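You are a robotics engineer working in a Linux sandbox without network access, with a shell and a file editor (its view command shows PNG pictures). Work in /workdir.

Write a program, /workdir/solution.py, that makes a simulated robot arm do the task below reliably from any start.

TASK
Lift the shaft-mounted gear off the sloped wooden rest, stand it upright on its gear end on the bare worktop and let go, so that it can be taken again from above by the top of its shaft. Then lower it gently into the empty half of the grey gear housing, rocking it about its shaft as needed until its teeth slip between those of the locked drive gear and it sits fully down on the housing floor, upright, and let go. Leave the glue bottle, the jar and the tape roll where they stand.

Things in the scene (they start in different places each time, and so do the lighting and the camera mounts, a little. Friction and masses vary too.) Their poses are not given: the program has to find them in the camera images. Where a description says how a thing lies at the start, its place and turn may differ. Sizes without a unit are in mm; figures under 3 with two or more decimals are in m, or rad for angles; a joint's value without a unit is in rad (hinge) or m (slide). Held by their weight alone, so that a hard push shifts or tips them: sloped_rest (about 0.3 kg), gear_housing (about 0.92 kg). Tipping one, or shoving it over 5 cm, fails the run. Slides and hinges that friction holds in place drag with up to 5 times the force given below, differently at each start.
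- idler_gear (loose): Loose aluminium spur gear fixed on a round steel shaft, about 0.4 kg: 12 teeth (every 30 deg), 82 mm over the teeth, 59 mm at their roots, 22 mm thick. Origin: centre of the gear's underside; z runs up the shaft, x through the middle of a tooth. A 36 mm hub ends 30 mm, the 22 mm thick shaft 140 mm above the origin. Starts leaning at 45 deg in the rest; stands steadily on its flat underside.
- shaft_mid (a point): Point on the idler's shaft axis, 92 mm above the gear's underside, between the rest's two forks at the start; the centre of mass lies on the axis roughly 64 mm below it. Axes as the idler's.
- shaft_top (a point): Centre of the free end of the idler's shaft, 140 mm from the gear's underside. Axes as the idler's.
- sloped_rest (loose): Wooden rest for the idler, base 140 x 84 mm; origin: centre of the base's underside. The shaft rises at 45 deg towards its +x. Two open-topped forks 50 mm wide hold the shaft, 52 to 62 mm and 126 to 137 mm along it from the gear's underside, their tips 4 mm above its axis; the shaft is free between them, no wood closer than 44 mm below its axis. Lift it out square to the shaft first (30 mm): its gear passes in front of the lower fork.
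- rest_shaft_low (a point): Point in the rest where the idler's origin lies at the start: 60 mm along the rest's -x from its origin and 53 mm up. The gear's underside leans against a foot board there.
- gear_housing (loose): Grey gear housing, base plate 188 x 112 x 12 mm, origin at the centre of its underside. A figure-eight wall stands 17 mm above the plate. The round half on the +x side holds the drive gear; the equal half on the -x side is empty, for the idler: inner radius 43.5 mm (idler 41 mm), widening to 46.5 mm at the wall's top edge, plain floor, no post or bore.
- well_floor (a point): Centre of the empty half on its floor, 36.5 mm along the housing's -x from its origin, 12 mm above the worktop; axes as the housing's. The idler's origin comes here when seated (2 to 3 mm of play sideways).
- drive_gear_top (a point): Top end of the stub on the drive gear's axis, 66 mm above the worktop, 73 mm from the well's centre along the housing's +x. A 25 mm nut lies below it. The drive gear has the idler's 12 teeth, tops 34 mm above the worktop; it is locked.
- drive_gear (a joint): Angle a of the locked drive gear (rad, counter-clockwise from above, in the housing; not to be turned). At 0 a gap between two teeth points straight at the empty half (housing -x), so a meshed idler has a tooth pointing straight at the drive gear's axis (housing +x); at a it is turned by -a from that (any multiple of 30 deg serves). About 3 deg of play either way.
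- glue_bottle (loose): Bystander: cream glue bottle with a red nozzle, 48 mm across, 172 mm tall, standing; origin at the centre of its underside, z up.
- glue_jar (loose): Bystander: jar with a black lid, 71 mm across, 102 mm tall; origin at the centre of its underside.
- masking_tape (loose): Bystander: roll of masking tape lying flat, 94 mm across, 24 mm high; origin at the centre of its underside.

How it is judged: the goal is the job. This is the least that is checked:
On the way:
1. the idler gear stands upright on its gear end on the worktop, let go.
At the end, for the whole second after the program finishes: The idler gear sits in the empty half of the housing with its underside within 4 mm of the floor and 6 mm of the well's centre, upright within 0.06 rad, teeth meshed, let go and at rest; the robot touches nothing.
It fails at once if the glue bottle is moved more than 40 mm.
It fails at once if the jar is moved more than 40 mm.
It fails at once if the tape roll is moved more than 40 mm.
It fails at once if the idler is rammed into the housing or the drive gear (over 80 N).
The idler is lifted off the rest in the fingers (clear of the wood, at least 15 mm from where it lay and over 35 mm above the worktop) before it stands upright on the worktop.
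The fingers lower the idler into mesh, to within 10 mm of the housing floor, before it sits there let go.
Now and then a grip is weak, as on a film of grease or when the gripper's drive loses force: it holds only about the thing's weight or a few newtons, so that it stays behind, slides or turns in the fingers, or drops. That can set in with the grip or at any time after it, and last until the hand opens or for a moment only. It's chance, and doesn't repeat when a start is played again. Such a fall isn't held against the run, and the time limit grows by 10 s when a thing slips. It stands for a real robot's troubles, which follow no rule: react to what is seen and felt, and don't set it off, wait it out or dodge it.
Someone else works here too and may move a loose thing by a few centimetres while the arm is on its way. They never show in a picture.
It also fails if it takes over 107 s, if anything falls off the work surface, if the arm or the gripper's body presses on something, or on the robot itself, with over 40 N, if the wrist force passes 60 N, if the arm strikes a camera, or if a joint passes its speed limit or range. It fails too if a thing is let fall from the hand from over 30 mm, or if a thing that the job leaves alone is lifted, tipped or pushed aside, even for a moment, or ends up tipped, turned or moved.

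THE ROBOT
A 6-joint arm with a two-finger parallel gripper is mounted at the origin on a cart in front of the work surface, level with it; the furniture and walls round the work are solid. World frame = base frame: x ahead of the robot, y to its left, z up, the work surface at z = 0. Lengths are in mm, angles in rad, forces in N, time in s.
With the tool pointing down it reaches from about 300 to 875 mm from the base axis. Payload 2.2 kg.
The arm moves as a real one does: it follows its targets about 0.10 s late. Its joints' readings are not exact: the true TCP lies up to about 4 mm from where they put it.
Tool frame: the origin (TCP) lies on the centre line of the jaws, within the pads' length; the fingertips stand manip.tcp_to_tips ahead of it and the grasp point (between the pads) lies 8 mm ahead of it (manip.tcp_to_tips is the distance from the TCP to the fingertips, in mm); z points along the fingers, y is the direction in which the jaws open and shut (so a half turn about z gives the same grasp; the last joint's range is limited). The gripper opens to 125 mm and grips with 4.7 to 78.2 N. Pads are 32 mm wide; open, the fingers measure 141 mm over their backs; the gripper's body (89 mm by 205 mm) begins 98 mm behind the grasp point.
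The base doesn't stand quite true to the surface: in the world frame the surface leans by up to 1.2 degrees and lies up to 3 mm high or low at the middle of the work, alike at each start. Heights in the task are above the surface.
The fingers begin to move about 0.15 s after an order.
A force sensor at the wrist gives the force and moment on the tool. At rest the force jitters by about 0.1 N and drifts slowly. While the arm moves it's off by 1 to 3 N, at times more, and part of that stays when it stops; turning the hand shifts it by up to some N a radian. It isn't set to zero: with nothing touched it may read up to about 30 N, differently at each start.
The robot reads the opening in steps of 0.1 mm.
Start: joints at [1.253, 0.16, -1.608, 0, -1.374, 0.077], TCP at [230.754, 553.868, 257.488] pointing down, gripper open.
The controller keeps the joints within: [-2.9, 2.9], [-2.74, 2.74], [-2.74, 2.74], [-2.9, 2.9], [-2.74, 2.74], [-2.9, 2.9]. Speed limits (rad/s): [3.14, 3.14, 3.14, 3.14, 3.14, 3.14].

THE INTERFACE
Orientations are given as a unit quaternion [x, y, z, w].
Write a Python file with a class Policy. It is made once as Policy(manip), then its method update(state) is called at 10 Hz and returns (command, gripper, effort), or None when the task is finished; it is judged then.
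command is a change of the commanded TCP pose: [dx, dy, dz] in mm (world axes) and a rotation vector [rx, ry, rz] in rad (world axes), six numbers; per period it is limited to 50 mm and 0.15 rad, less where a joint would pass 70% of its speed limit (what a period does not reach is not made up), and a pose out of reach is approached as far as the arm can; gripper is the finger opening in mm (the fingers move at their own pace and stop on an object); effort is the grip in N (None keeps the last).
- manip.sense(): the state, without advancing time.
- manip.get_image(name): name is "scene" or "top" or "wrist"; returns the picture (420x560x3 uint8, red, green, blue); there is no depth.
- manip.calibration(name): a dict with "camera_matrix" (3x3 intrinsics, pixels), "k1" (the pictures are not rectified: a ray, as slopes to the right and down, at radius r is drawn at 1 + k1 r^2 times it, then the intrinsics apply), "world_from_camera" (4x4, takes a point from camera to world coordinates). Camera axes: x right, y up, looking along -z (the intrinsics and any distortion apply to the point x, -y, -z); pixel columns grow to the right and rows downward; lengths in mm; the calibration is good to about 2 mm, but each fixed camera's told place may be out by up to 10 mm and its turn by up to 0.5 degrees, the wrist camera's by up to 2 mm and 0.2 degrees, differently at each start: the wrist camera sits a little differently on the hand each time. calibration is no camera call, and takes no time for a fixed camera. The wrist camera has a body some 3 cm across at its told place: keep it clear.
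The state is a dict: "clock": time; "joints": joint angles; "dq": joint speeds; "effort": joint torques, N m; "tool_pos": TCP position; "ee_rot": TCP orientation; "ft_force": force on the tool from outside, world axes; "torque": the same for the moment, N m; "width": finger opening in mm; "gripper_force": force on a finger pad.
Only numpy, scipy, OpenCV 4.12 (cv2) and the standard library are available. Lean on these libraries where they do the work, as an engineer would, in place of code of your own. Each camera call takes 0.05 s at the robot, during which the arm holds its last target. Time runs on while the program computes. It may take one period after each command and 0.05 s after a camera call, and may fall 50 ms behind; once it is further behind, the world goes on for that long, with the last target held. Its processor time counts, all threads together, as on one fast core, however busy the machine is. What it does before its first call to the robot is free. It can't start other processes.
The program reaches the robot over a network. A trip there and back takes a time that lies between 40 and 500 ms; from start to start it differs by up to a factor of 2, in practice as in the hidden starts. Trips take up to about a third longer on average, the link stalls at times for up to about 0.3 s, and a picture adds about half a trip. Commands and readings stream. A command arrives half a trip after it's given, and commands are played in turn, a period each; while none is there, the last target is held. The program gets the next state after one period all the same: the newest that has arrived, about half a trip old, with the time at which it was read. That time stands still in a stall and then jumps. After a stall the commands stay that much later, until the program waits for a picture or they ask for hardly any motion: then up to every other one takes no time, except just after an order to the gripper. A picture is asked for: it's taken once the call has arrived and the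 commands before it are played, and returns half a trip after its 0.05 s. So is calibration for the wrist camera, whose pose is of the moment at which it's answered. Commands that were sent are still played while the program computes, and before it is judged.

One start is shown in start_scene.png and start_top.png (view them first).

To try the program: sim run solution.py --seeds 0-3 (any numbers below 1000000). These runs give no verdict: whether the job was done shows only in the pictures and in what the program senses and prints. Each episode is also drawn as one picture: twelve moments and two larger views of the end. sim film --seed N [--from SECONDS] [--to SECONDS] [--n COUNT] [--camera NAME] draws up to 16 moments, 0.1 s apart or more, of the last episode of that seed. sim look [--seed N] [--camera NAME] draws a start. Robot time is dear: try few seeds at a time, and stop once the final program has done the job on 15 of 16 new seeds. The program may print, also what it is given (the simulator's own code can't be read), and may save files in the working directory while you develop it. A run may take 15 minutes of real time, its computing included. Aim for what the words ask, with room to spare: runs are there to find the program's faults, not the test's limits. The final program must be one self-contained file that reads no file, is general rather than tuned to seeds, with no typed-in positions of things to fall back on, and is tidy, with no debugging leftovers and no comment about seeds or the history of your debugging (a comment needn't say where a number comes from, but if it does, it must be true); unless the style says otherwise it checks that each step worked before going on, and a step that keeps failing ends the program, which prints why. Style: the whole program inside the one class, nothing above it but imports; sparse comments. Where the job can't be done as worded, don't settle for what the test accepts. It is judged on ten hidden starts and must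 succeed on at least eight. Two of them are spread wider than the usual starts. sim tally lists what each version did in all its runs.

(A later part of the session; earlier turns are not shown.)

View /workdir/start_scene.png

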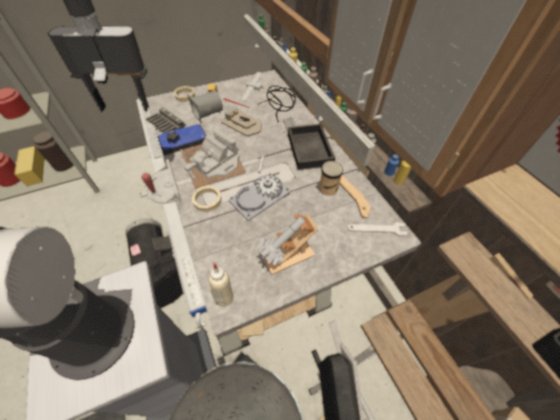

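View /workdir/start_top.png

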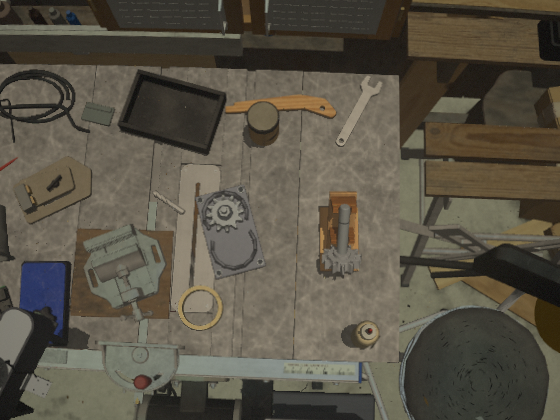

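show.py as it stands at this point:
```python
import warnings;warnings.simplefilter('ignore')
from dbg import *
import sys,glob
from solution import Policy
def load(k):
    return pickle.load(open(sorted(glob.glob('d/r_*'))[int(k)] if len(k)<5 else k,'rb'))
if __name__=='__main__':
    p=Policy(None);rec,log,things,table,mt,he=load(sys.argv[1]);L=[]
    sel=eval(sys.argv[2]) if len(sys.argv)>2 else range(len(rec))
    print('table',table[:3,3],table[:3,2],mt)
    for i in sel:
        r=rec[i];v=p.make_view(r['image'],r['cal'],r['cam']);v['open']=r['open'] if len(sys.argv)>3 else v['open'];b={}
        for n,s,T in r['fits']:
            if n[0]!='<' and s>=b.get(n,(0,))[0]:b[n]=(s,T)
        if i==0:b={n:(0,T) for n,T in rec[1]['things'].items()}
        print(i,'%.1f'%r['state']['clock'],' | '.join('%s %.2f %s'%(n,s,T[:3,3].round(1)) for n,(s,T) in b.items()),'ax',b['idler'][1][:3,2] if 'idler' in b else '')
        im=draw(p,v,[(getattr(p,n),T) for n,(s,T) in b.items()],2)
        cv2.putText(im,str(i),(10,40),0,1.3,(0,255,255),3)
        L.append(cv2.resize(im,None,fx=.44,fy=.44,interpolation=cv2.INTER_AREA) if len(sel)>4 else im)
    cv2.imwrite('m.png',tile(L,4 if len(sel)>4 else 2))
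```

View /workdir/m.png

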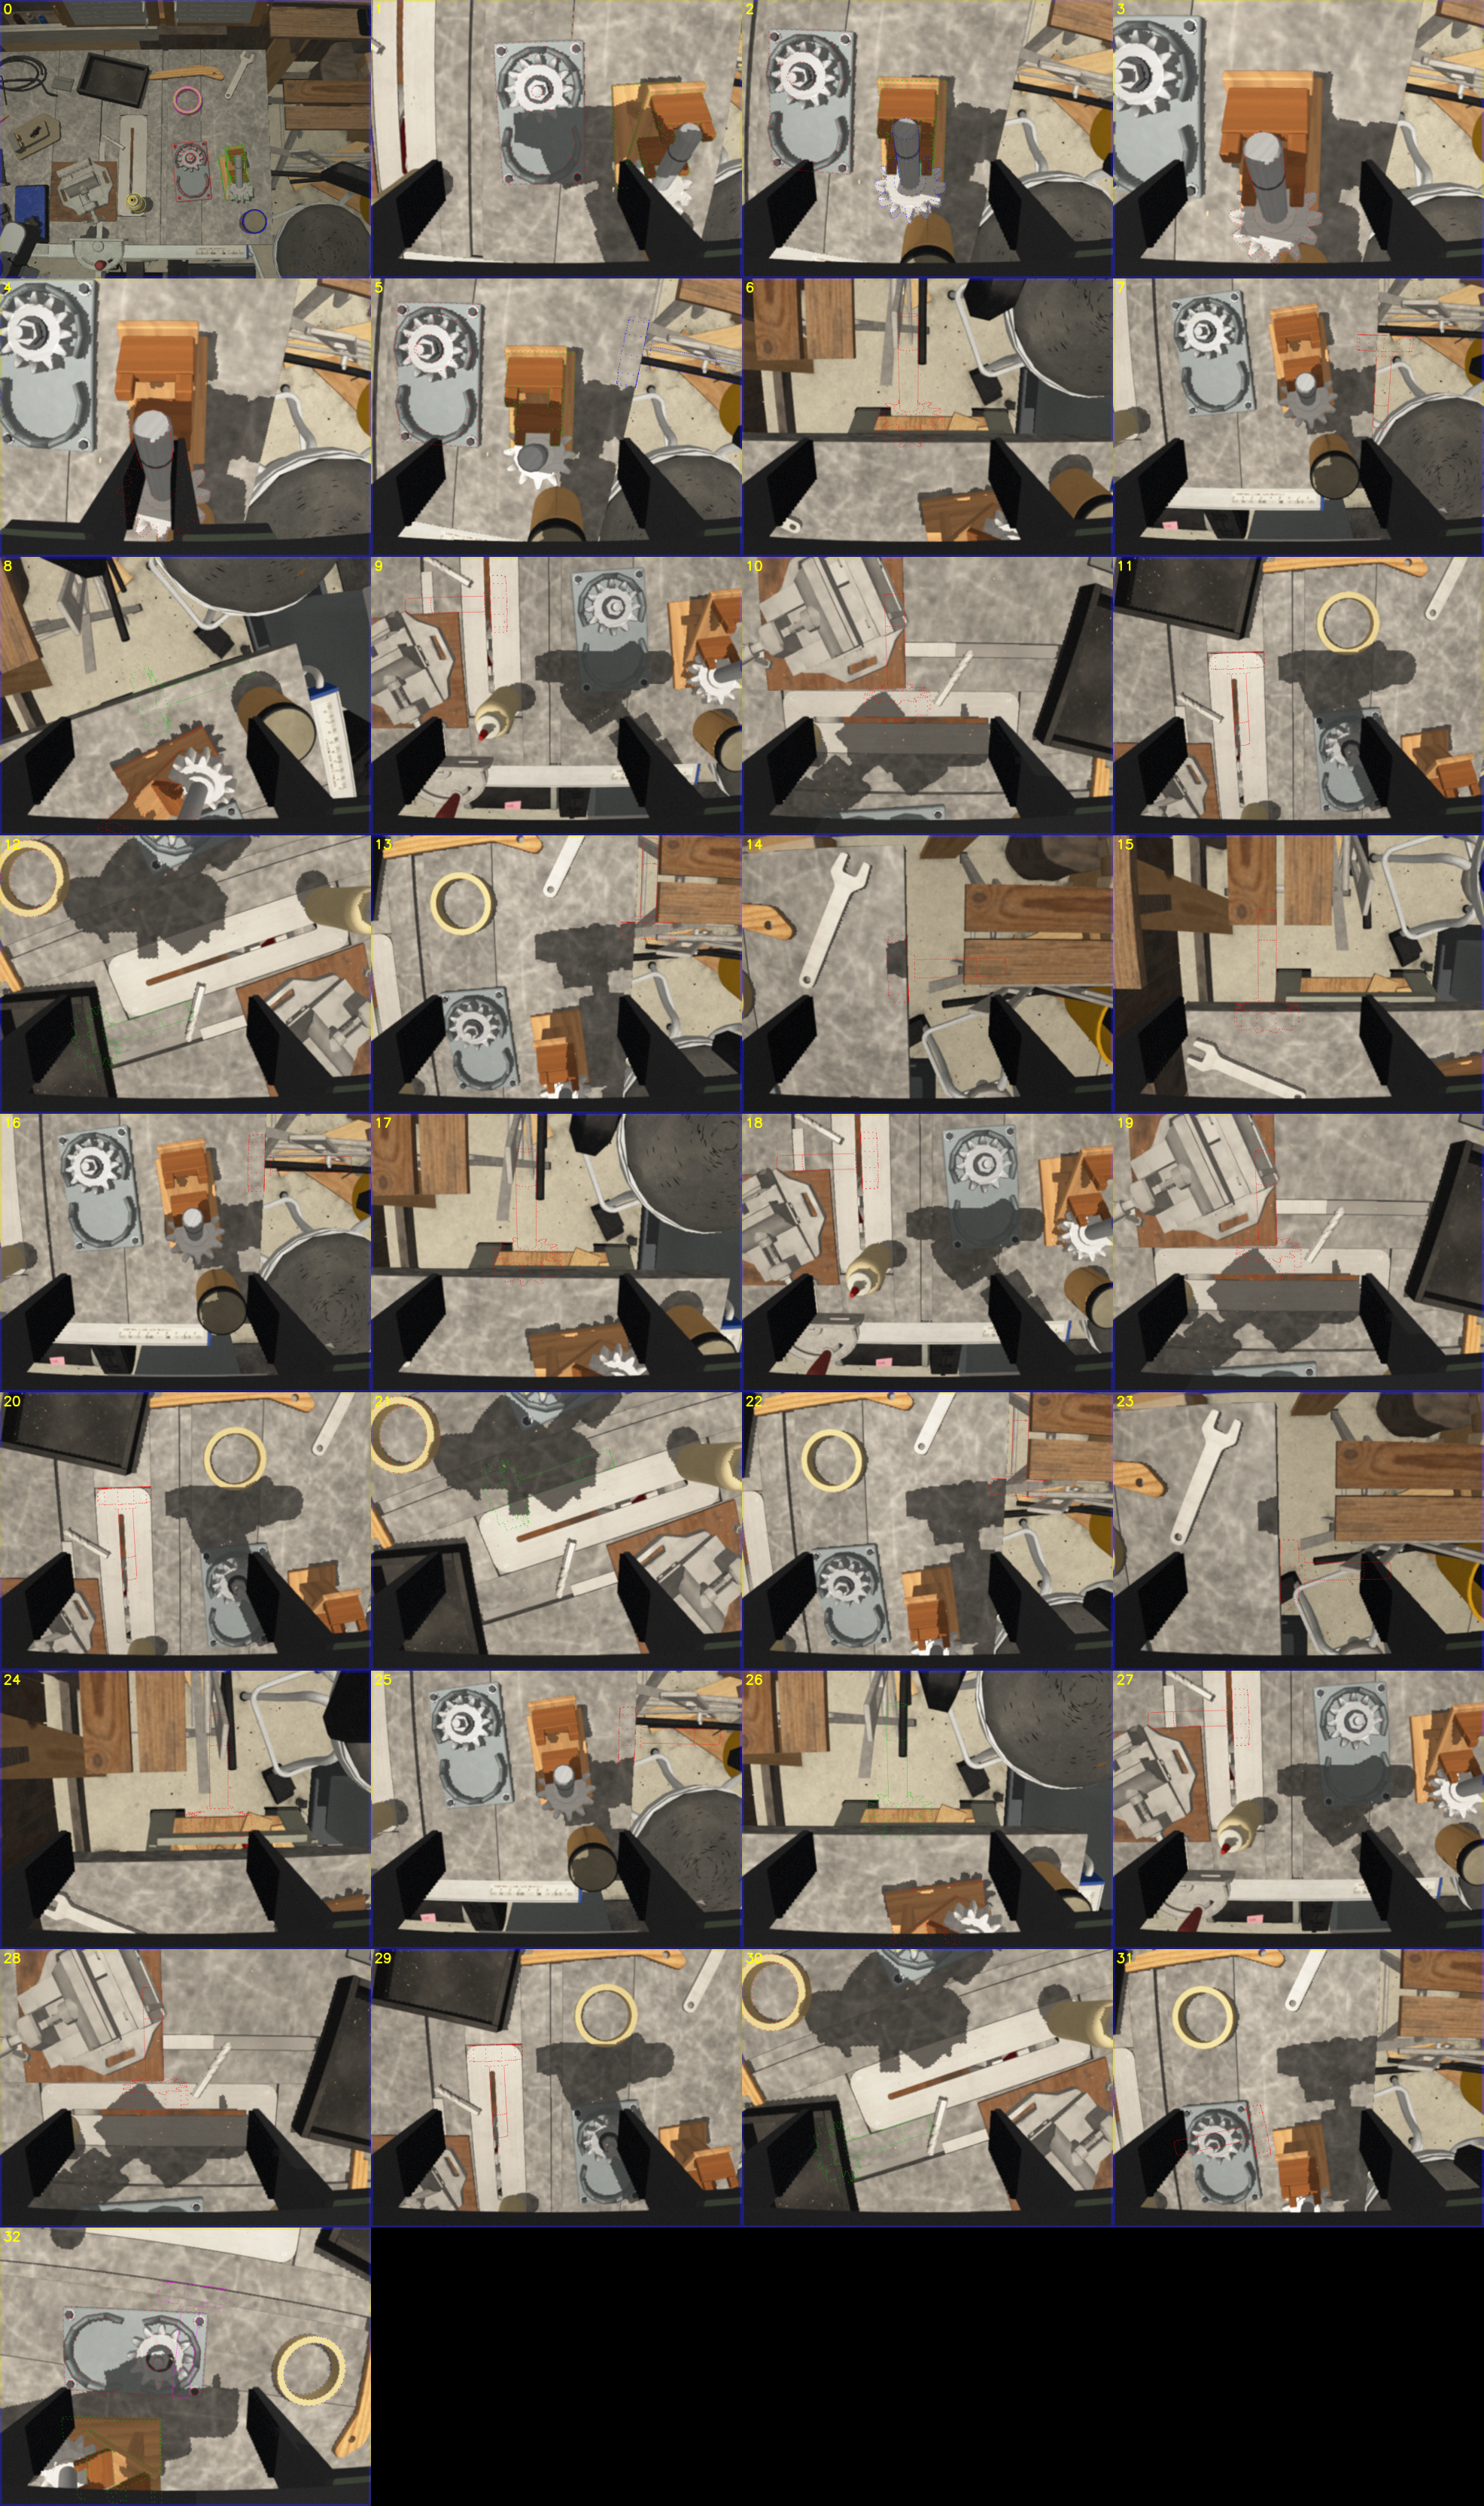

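```bash
cd /workdir; python3 show.py -1 "[3,4,7,8]" m; python3 - <<'E'
from show import *
rec,log,*_=load('-1')
for st,T,o,e in log:
    if 9<st['clock']<15.5: print('%.2f'%st['clock'],st['tool_pos'],T[:3,3],st['ft_force'],st['torque'],'%.1f %.1f'%(st['width'],st['gripper_force']),o,e)
E
sim film --seed 0 --from 10.5 --to 15 --n 12 --camera wrist
```

View /workdir/m.png

```text
table [508.08 134.24  -5.66] [-0.    0.01  1.  ] 0.2745212210608905
3 9.2 idler 0.42 [429.7 -14.5  49.9] ax [0.69 0.12 0.71]
4 12.0 idler 0.16 [413.9 -18.4  77.3] ax [0.68 0.13 0.72]
7 24.1 idler 0.31 [ 538.6 -126.5   30.9] ax [-1.   -0.   -0.03]
8 28.0 rest 0.36 [491.2  -2.4  -4.1] | idler 0.21 [ 488.7 -116.5   30. ] ax [-1.   -0.   -0.03]
9.34 [491.16  -4.29 124.23] [490.08  -4.57 120.26] [ 5.45  4.17 -9.84] [ 0.02 -0.15 -0.04] 125.0 0.0 0.0 70.0
9.45 [491.01  -4.32 124.11] [490.08  -4.57 120.26] [ 5.32  4.1  -9.98] [ 0.01 -0.14 -0.04] 125.0 0.0 0.0 70.0
9.58 [491.02  -4.31 124.11] [490.08  -4.57 120.26] [ 5.37  4.07 -9.93] [ 0.01 -0.14 -0.04] 125.0 0.0 0.0 70.0
9.68 [491.02  -4.31 124.11] [490.08  -4.57 120.26] [ 5.31  3.93 -9.95] [ 0.02 -0.14 -0.05] 123.0 0.0 0.0 70.0
9.77 [491.02  -4.31 124.12] [490.08  -4.57 120.26] [ 5.21  4.12 -9.86] [ 0.02 -0.14 -0.04] 103.7 0.0 0.0 70.0
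9.85 [491.02  -4.31 124.11] [490.08  -4.57 120.26] [ 5.43  4.08 -9.86] [ 0.01 -0.14 -0.04] 81.7 0.0 0.0 70.0
9.97 [491.02  -4.31 124.11] [490.08  -4.57 120.26] [ 5.25  4.07 -9.89] [ 0.02 -0.15 -0.05] 47.3 0.0 0.0 70.0
10.07 [491.06  -3.94 124.12] [490.08  -4.57 120.26] [  5.37   7.67 -11.53] [ 0.15 -0.11 -0.13] 21.1 70.6 0.0 70.0
10.18 [491.01  -4.15 124.05] [490.08  -4.57 120.26] [  5.35   4.18 -10.32] [-0.02 -0.26 -0.  ] 21.0 70.0 0.0 70.0
10.27 [491.02  -4.16 124.05] [490.08  -4.57 120.26] [  5.23   4.28 -10.28] [ 0.03 -0.23 -0.  ] 21.0 70.0 0.0 70.0
10.38 [491.01  -4.16 124.05] [489.44  -4.67 121.12] [  5.21   4.15 -10.24] [ 0.02 -0.24 -0.  ] 21.0 70.0 0.0 70.0
10.47 [491.01  -4.16 124.06] [487.75  -4.96 123.44] [  5.38   4.26 -10.13] [ 0.02 -0.24 -0.01] 21.0 70.0 0.0 70.0
10.58 [491.01  -4.16 124.06] [485.3   -5.37 126.8 ] [  5.31   4.13 -10.33] [ 0.03 -0.24 -0.  ] 21.0 70.0 0.0 70.0
10.68 [490.93  -4.17 124.14] [482.4   -5.85 130.79] [  6.09   4.07 -11.91] [-0.01 -0.41 -0.01] 21.0 70.0 0.0 70.0
10.79 [489.84  -4.17 125.28] [479.35  -6.37 134.98] [  6.02   3.6  -14.73] [ 0.06 -0.67 -0.02] 21.0 70.0 0.0 70.0
10.88 [487.    -4.48 128.13] [476.44  -6.85 138.96] [  5.69   4.   -14.59] [ 0.04 -0.39 -0.04] 21.0 70.0 0.0 70.0
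10.98 [483.98  -5.04 132.03] [473.99  -7.26 142.32] [  5.57   3.9  -15.09] [ 0.02 -0.31 -0.05] 21.0 70.0 0.0 70.0
11.07 [482.01  -5.47 135.89] [472.3   -7.55 144.64] [  6.04   4.09 -15.16] [ 0.03 -0.35 -0.04] 21.0 70.0 0.0 70.0
11.18 [478.75  -6.05 141.01] [471.67  -7.65 145.51] [  5.     4.39 -15.28] [ 0.02 -0.33 -0.04] 21.0 70.0 0.0 70.0
11.29 [475.92  -6.55 145.02] [471.67  -7.65 145.51] [  5.01   3.84 -14.74] [ 0.02 -0.31 -0.04] 21.0 70.0 0.0 70.0
11.38 [474.12  -6.86 147.62] [471.67  -7.65 145.51] [  5.2    3.85 -14.72] [ 0.03 -0.31 -0.04] 21.0 70.0 0.0 70.0
11.48 [473.01  -7.05 149.21] [471.67  -7.65 145.51] [  5.38   4.23 -14.93] [ 0.03 -0.31 -0.04] 21.0 70.0 0.0 70.0
11.58 [472.63  -7.22 149.45] [471.67  -7.65 145.51] [  5.4    4.13 -14.83] [ 0.02 -0.32 -0.04] 21.0 70.0 0.0 70.0
12.34 [472.49  -7.34 149.41] [472.82  -7.46 143.93] [  5.64   4.15 -14.86] [ 0.03 -0.34 -0.04] 21.0 70.0 0.0 12.0
12.43 [472.47  -7.39 149.39] [473.97  -7.27 142.35] [  5.5    4.34 -14.98] [ 0.03 -0.33 -0.04] 21.0 70.0 0.0 12.0
12.54 [471.93  -7.53 149.35] [475.12  -7.07 140.77] [  4.65   3.98 -14.22] [-0.05 -0.02 -0.04] 21.7 12.0 0.0 12.0
12.63 [471.91  -7.45 148.21] [476.27  -6.88 139.2 ] [  4.73   4.41 -14.31] [ 0.01 -0.12 -0.05] 21.5 12.0 0.0 12.0
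12.74 [473.23  -7.49 146.52] [477.42  -6.69 137.62] [ 4.29  4.1  -9.59] [ 0.06  0.13 -0.05] 21.5 12.0 0.0 12.0
12.82 [475.03  -7.31 145.35] [478.57  -6.5  136.04] [ 4.61  4.81 -8.96] [ 0.17  0.06 -0.05] 21.5 12.0 0.0 12.0
12.93 [476.78  -7.11 143.9 ] [479.72  -6.3  134.46] [ 4.95  4.54 -8.92] [ 0.23 -0.02 -0.05] 21.5 12.0 0.0 12.0
13.04 [478.2   -6.95 141.99] [480.87  -6.11 132.88] [ 5.34  4.9  -8.56] [ 0.3  -0.05 -0.05] 21.7 12.0 0.0 12.0
13.14 [479.15  -6.83 140.59] [482.02  -5.92 131.3 ] [ 5.06  4.87 -8.54] [ 0.34  0.   -0.06] 21.7 12.0 0.0 12.0
13.24 [480.28  -6.59 138.95] [483.17  -5.73 129.73] [ 4.89  5.22 -8.92] [ 0.31 -0.01 -0.06] 21.7 12.0 0.0 12.0
13.34 [481.43  -6.3  137.33] [484.32  -5.53 128.15] [ 5.13  4.86 -8.71] [ 0.25 -0.02 -0.06] 21.5 12.0 0.0 12.0
13.43 [482.3   -6.05 136.11] [485.47  -5.34 126.57] [ 4.46  5.   -8.5 ] [ 0.21 -0.01 -0.05] 21.5 12.0 0.0 12.0
13.53 [483.43  -5.81 134.74] [486.62  -5.15 124.99] [ 4.73  5.02 -8.83] [ 0.19 -0.04 -0.05] 21.4 12.0 0.0 12.0
13.62 [484.45  -5.54 133.25] [487.78  -4.95 123.41] [ 4.78  5.06 -9.14] [ 0.22 -0.03 -0.06] 21.3 12.0 0.0 12.0
13.74 [485.79  -5.28 131.23] [488.93  -4.76 121.83] [ 4.66  4.84 -8.74] [ 0.21 -0.01 -0.06] 21.1 12.0 0.0 12.0
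13.82 [486.88  -5.1  129.89] [490.08  -4.57 120.26] [ 4.84  4.61 -9.13] [ 0.19 -0.1  -0.05] 21.0 12.0 0.0 12.0
13.93 [488.08  -4.94 128.26] [490.08  -4.57 120.26] [ 4.58  4.58 -8.66] [ 0.16 -0.04 -0.05] 20.9 12.0 0.0 12.0
14.04 [489.23  -4.75 126.51] [490.08  -4.57 120.26] [ 4.73  4.92 -8.8 ] [ 0.14 -0.02 -0.05] 20.9 12.0 0.0 12.0
14.14 [490.36  -4.5  124.91] [490.08  -4.57 120.26] [ 4.87  4.73 -9.04] [ 0.1  -0.02 -0.04] 20.9 12.0 0.0 12.0
14.24 [490.87  -4.4  123.9 ] [490.08  -4.57 120.26] [ 5.05  4.47 -8.98] [ 0.09 -0.07 -0.04] 20.9 12.0 60.0 40.0
14.34 [490.87  -4.36 123.92] [490.08  -4.57 120.26] [ 4.81  4.33 -9.24] [ 0.05 -0.05 -0.04] 20.9 12.0 60.0 40.0
14.43 [490.87  -4.35 123.92] [490.08  -4.57 120.26] [ 4.87  4.3  -9.4 ] [ 0.04 -0.05 -0.04] 20.7 18.1 60.0 40.0
14.54 [490.87  -4.34 123.92] [490.08  -4.57 120.26] [ 4.88  4.2  -9.29] [ 0.03 -0.05 -0.03] 20.7 18.1 60.0 40.0
14.61 [490.99  -4.32 123.88] [490.08  -4.57 120.26] [ 5.25  4.15 -9.83] [ 0.02 -0.14 -0.05] 28.3 0.0 60.0 40.0
14.72 [491.03  -4.32 123.91] [490.08  -4.57 120.26] [ 5.33  4.1  -9.94] [ 0.03 -0.15 -0.05] 54.3 0.0 60.0 40.0
14.84 [491.    -4.32 123.89] [490.08  -4.57 124.11] [ 5.3   4.1  -9.98] [ 0.02 -0.14 -0.04] 59.5 0.0 60.0 40.0
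14.93 [491.    -4.32 123.89] [490.08  -4.57 134.28] [ 5.36  4.13 -9.99] [ 0.02 -0.14 -0.04] 60.0 0.0 60.0 40.0
15.04 [491.01  -4.33 123.9 ] [490.08  -4.57 148.65] [  5.25   4.15 -10.04] [ 0.02 -0.15 -0.05] 60.0 0.0 60.0 40.0
15.13 [491.03  -4.21 125.02] [490.08  -4.57 165.13] [  4.57   4.4  -10.84] [ 0.02 -0.13 -0.04] 60.0 0.0 60.0 40.0
15.22 [490.37  -4.28 130.47] [490.08  -4.57 181.6 ] [  5.27   4.44 -11.27] [ 0.   -0.11 -0.05] 60.0 0.0 60.0 40.0
15.32 [490.73  -4.21 141.38] [490.08  -4.57 195.98] [  4.74   4.05 -11.38] [ 0.03 -0.14 -0.05] 60.0 0.0 60.0 40.0
15.45 [491.63  -4.15 162.74] [490.08  -4.57 206.14] [ 6.07  4.77 -9.44] [ 0.01 -0.14 -0.05] 60.0 0.0 60.0 40.0
picture: /workdir/pics/part_0_0.png
```

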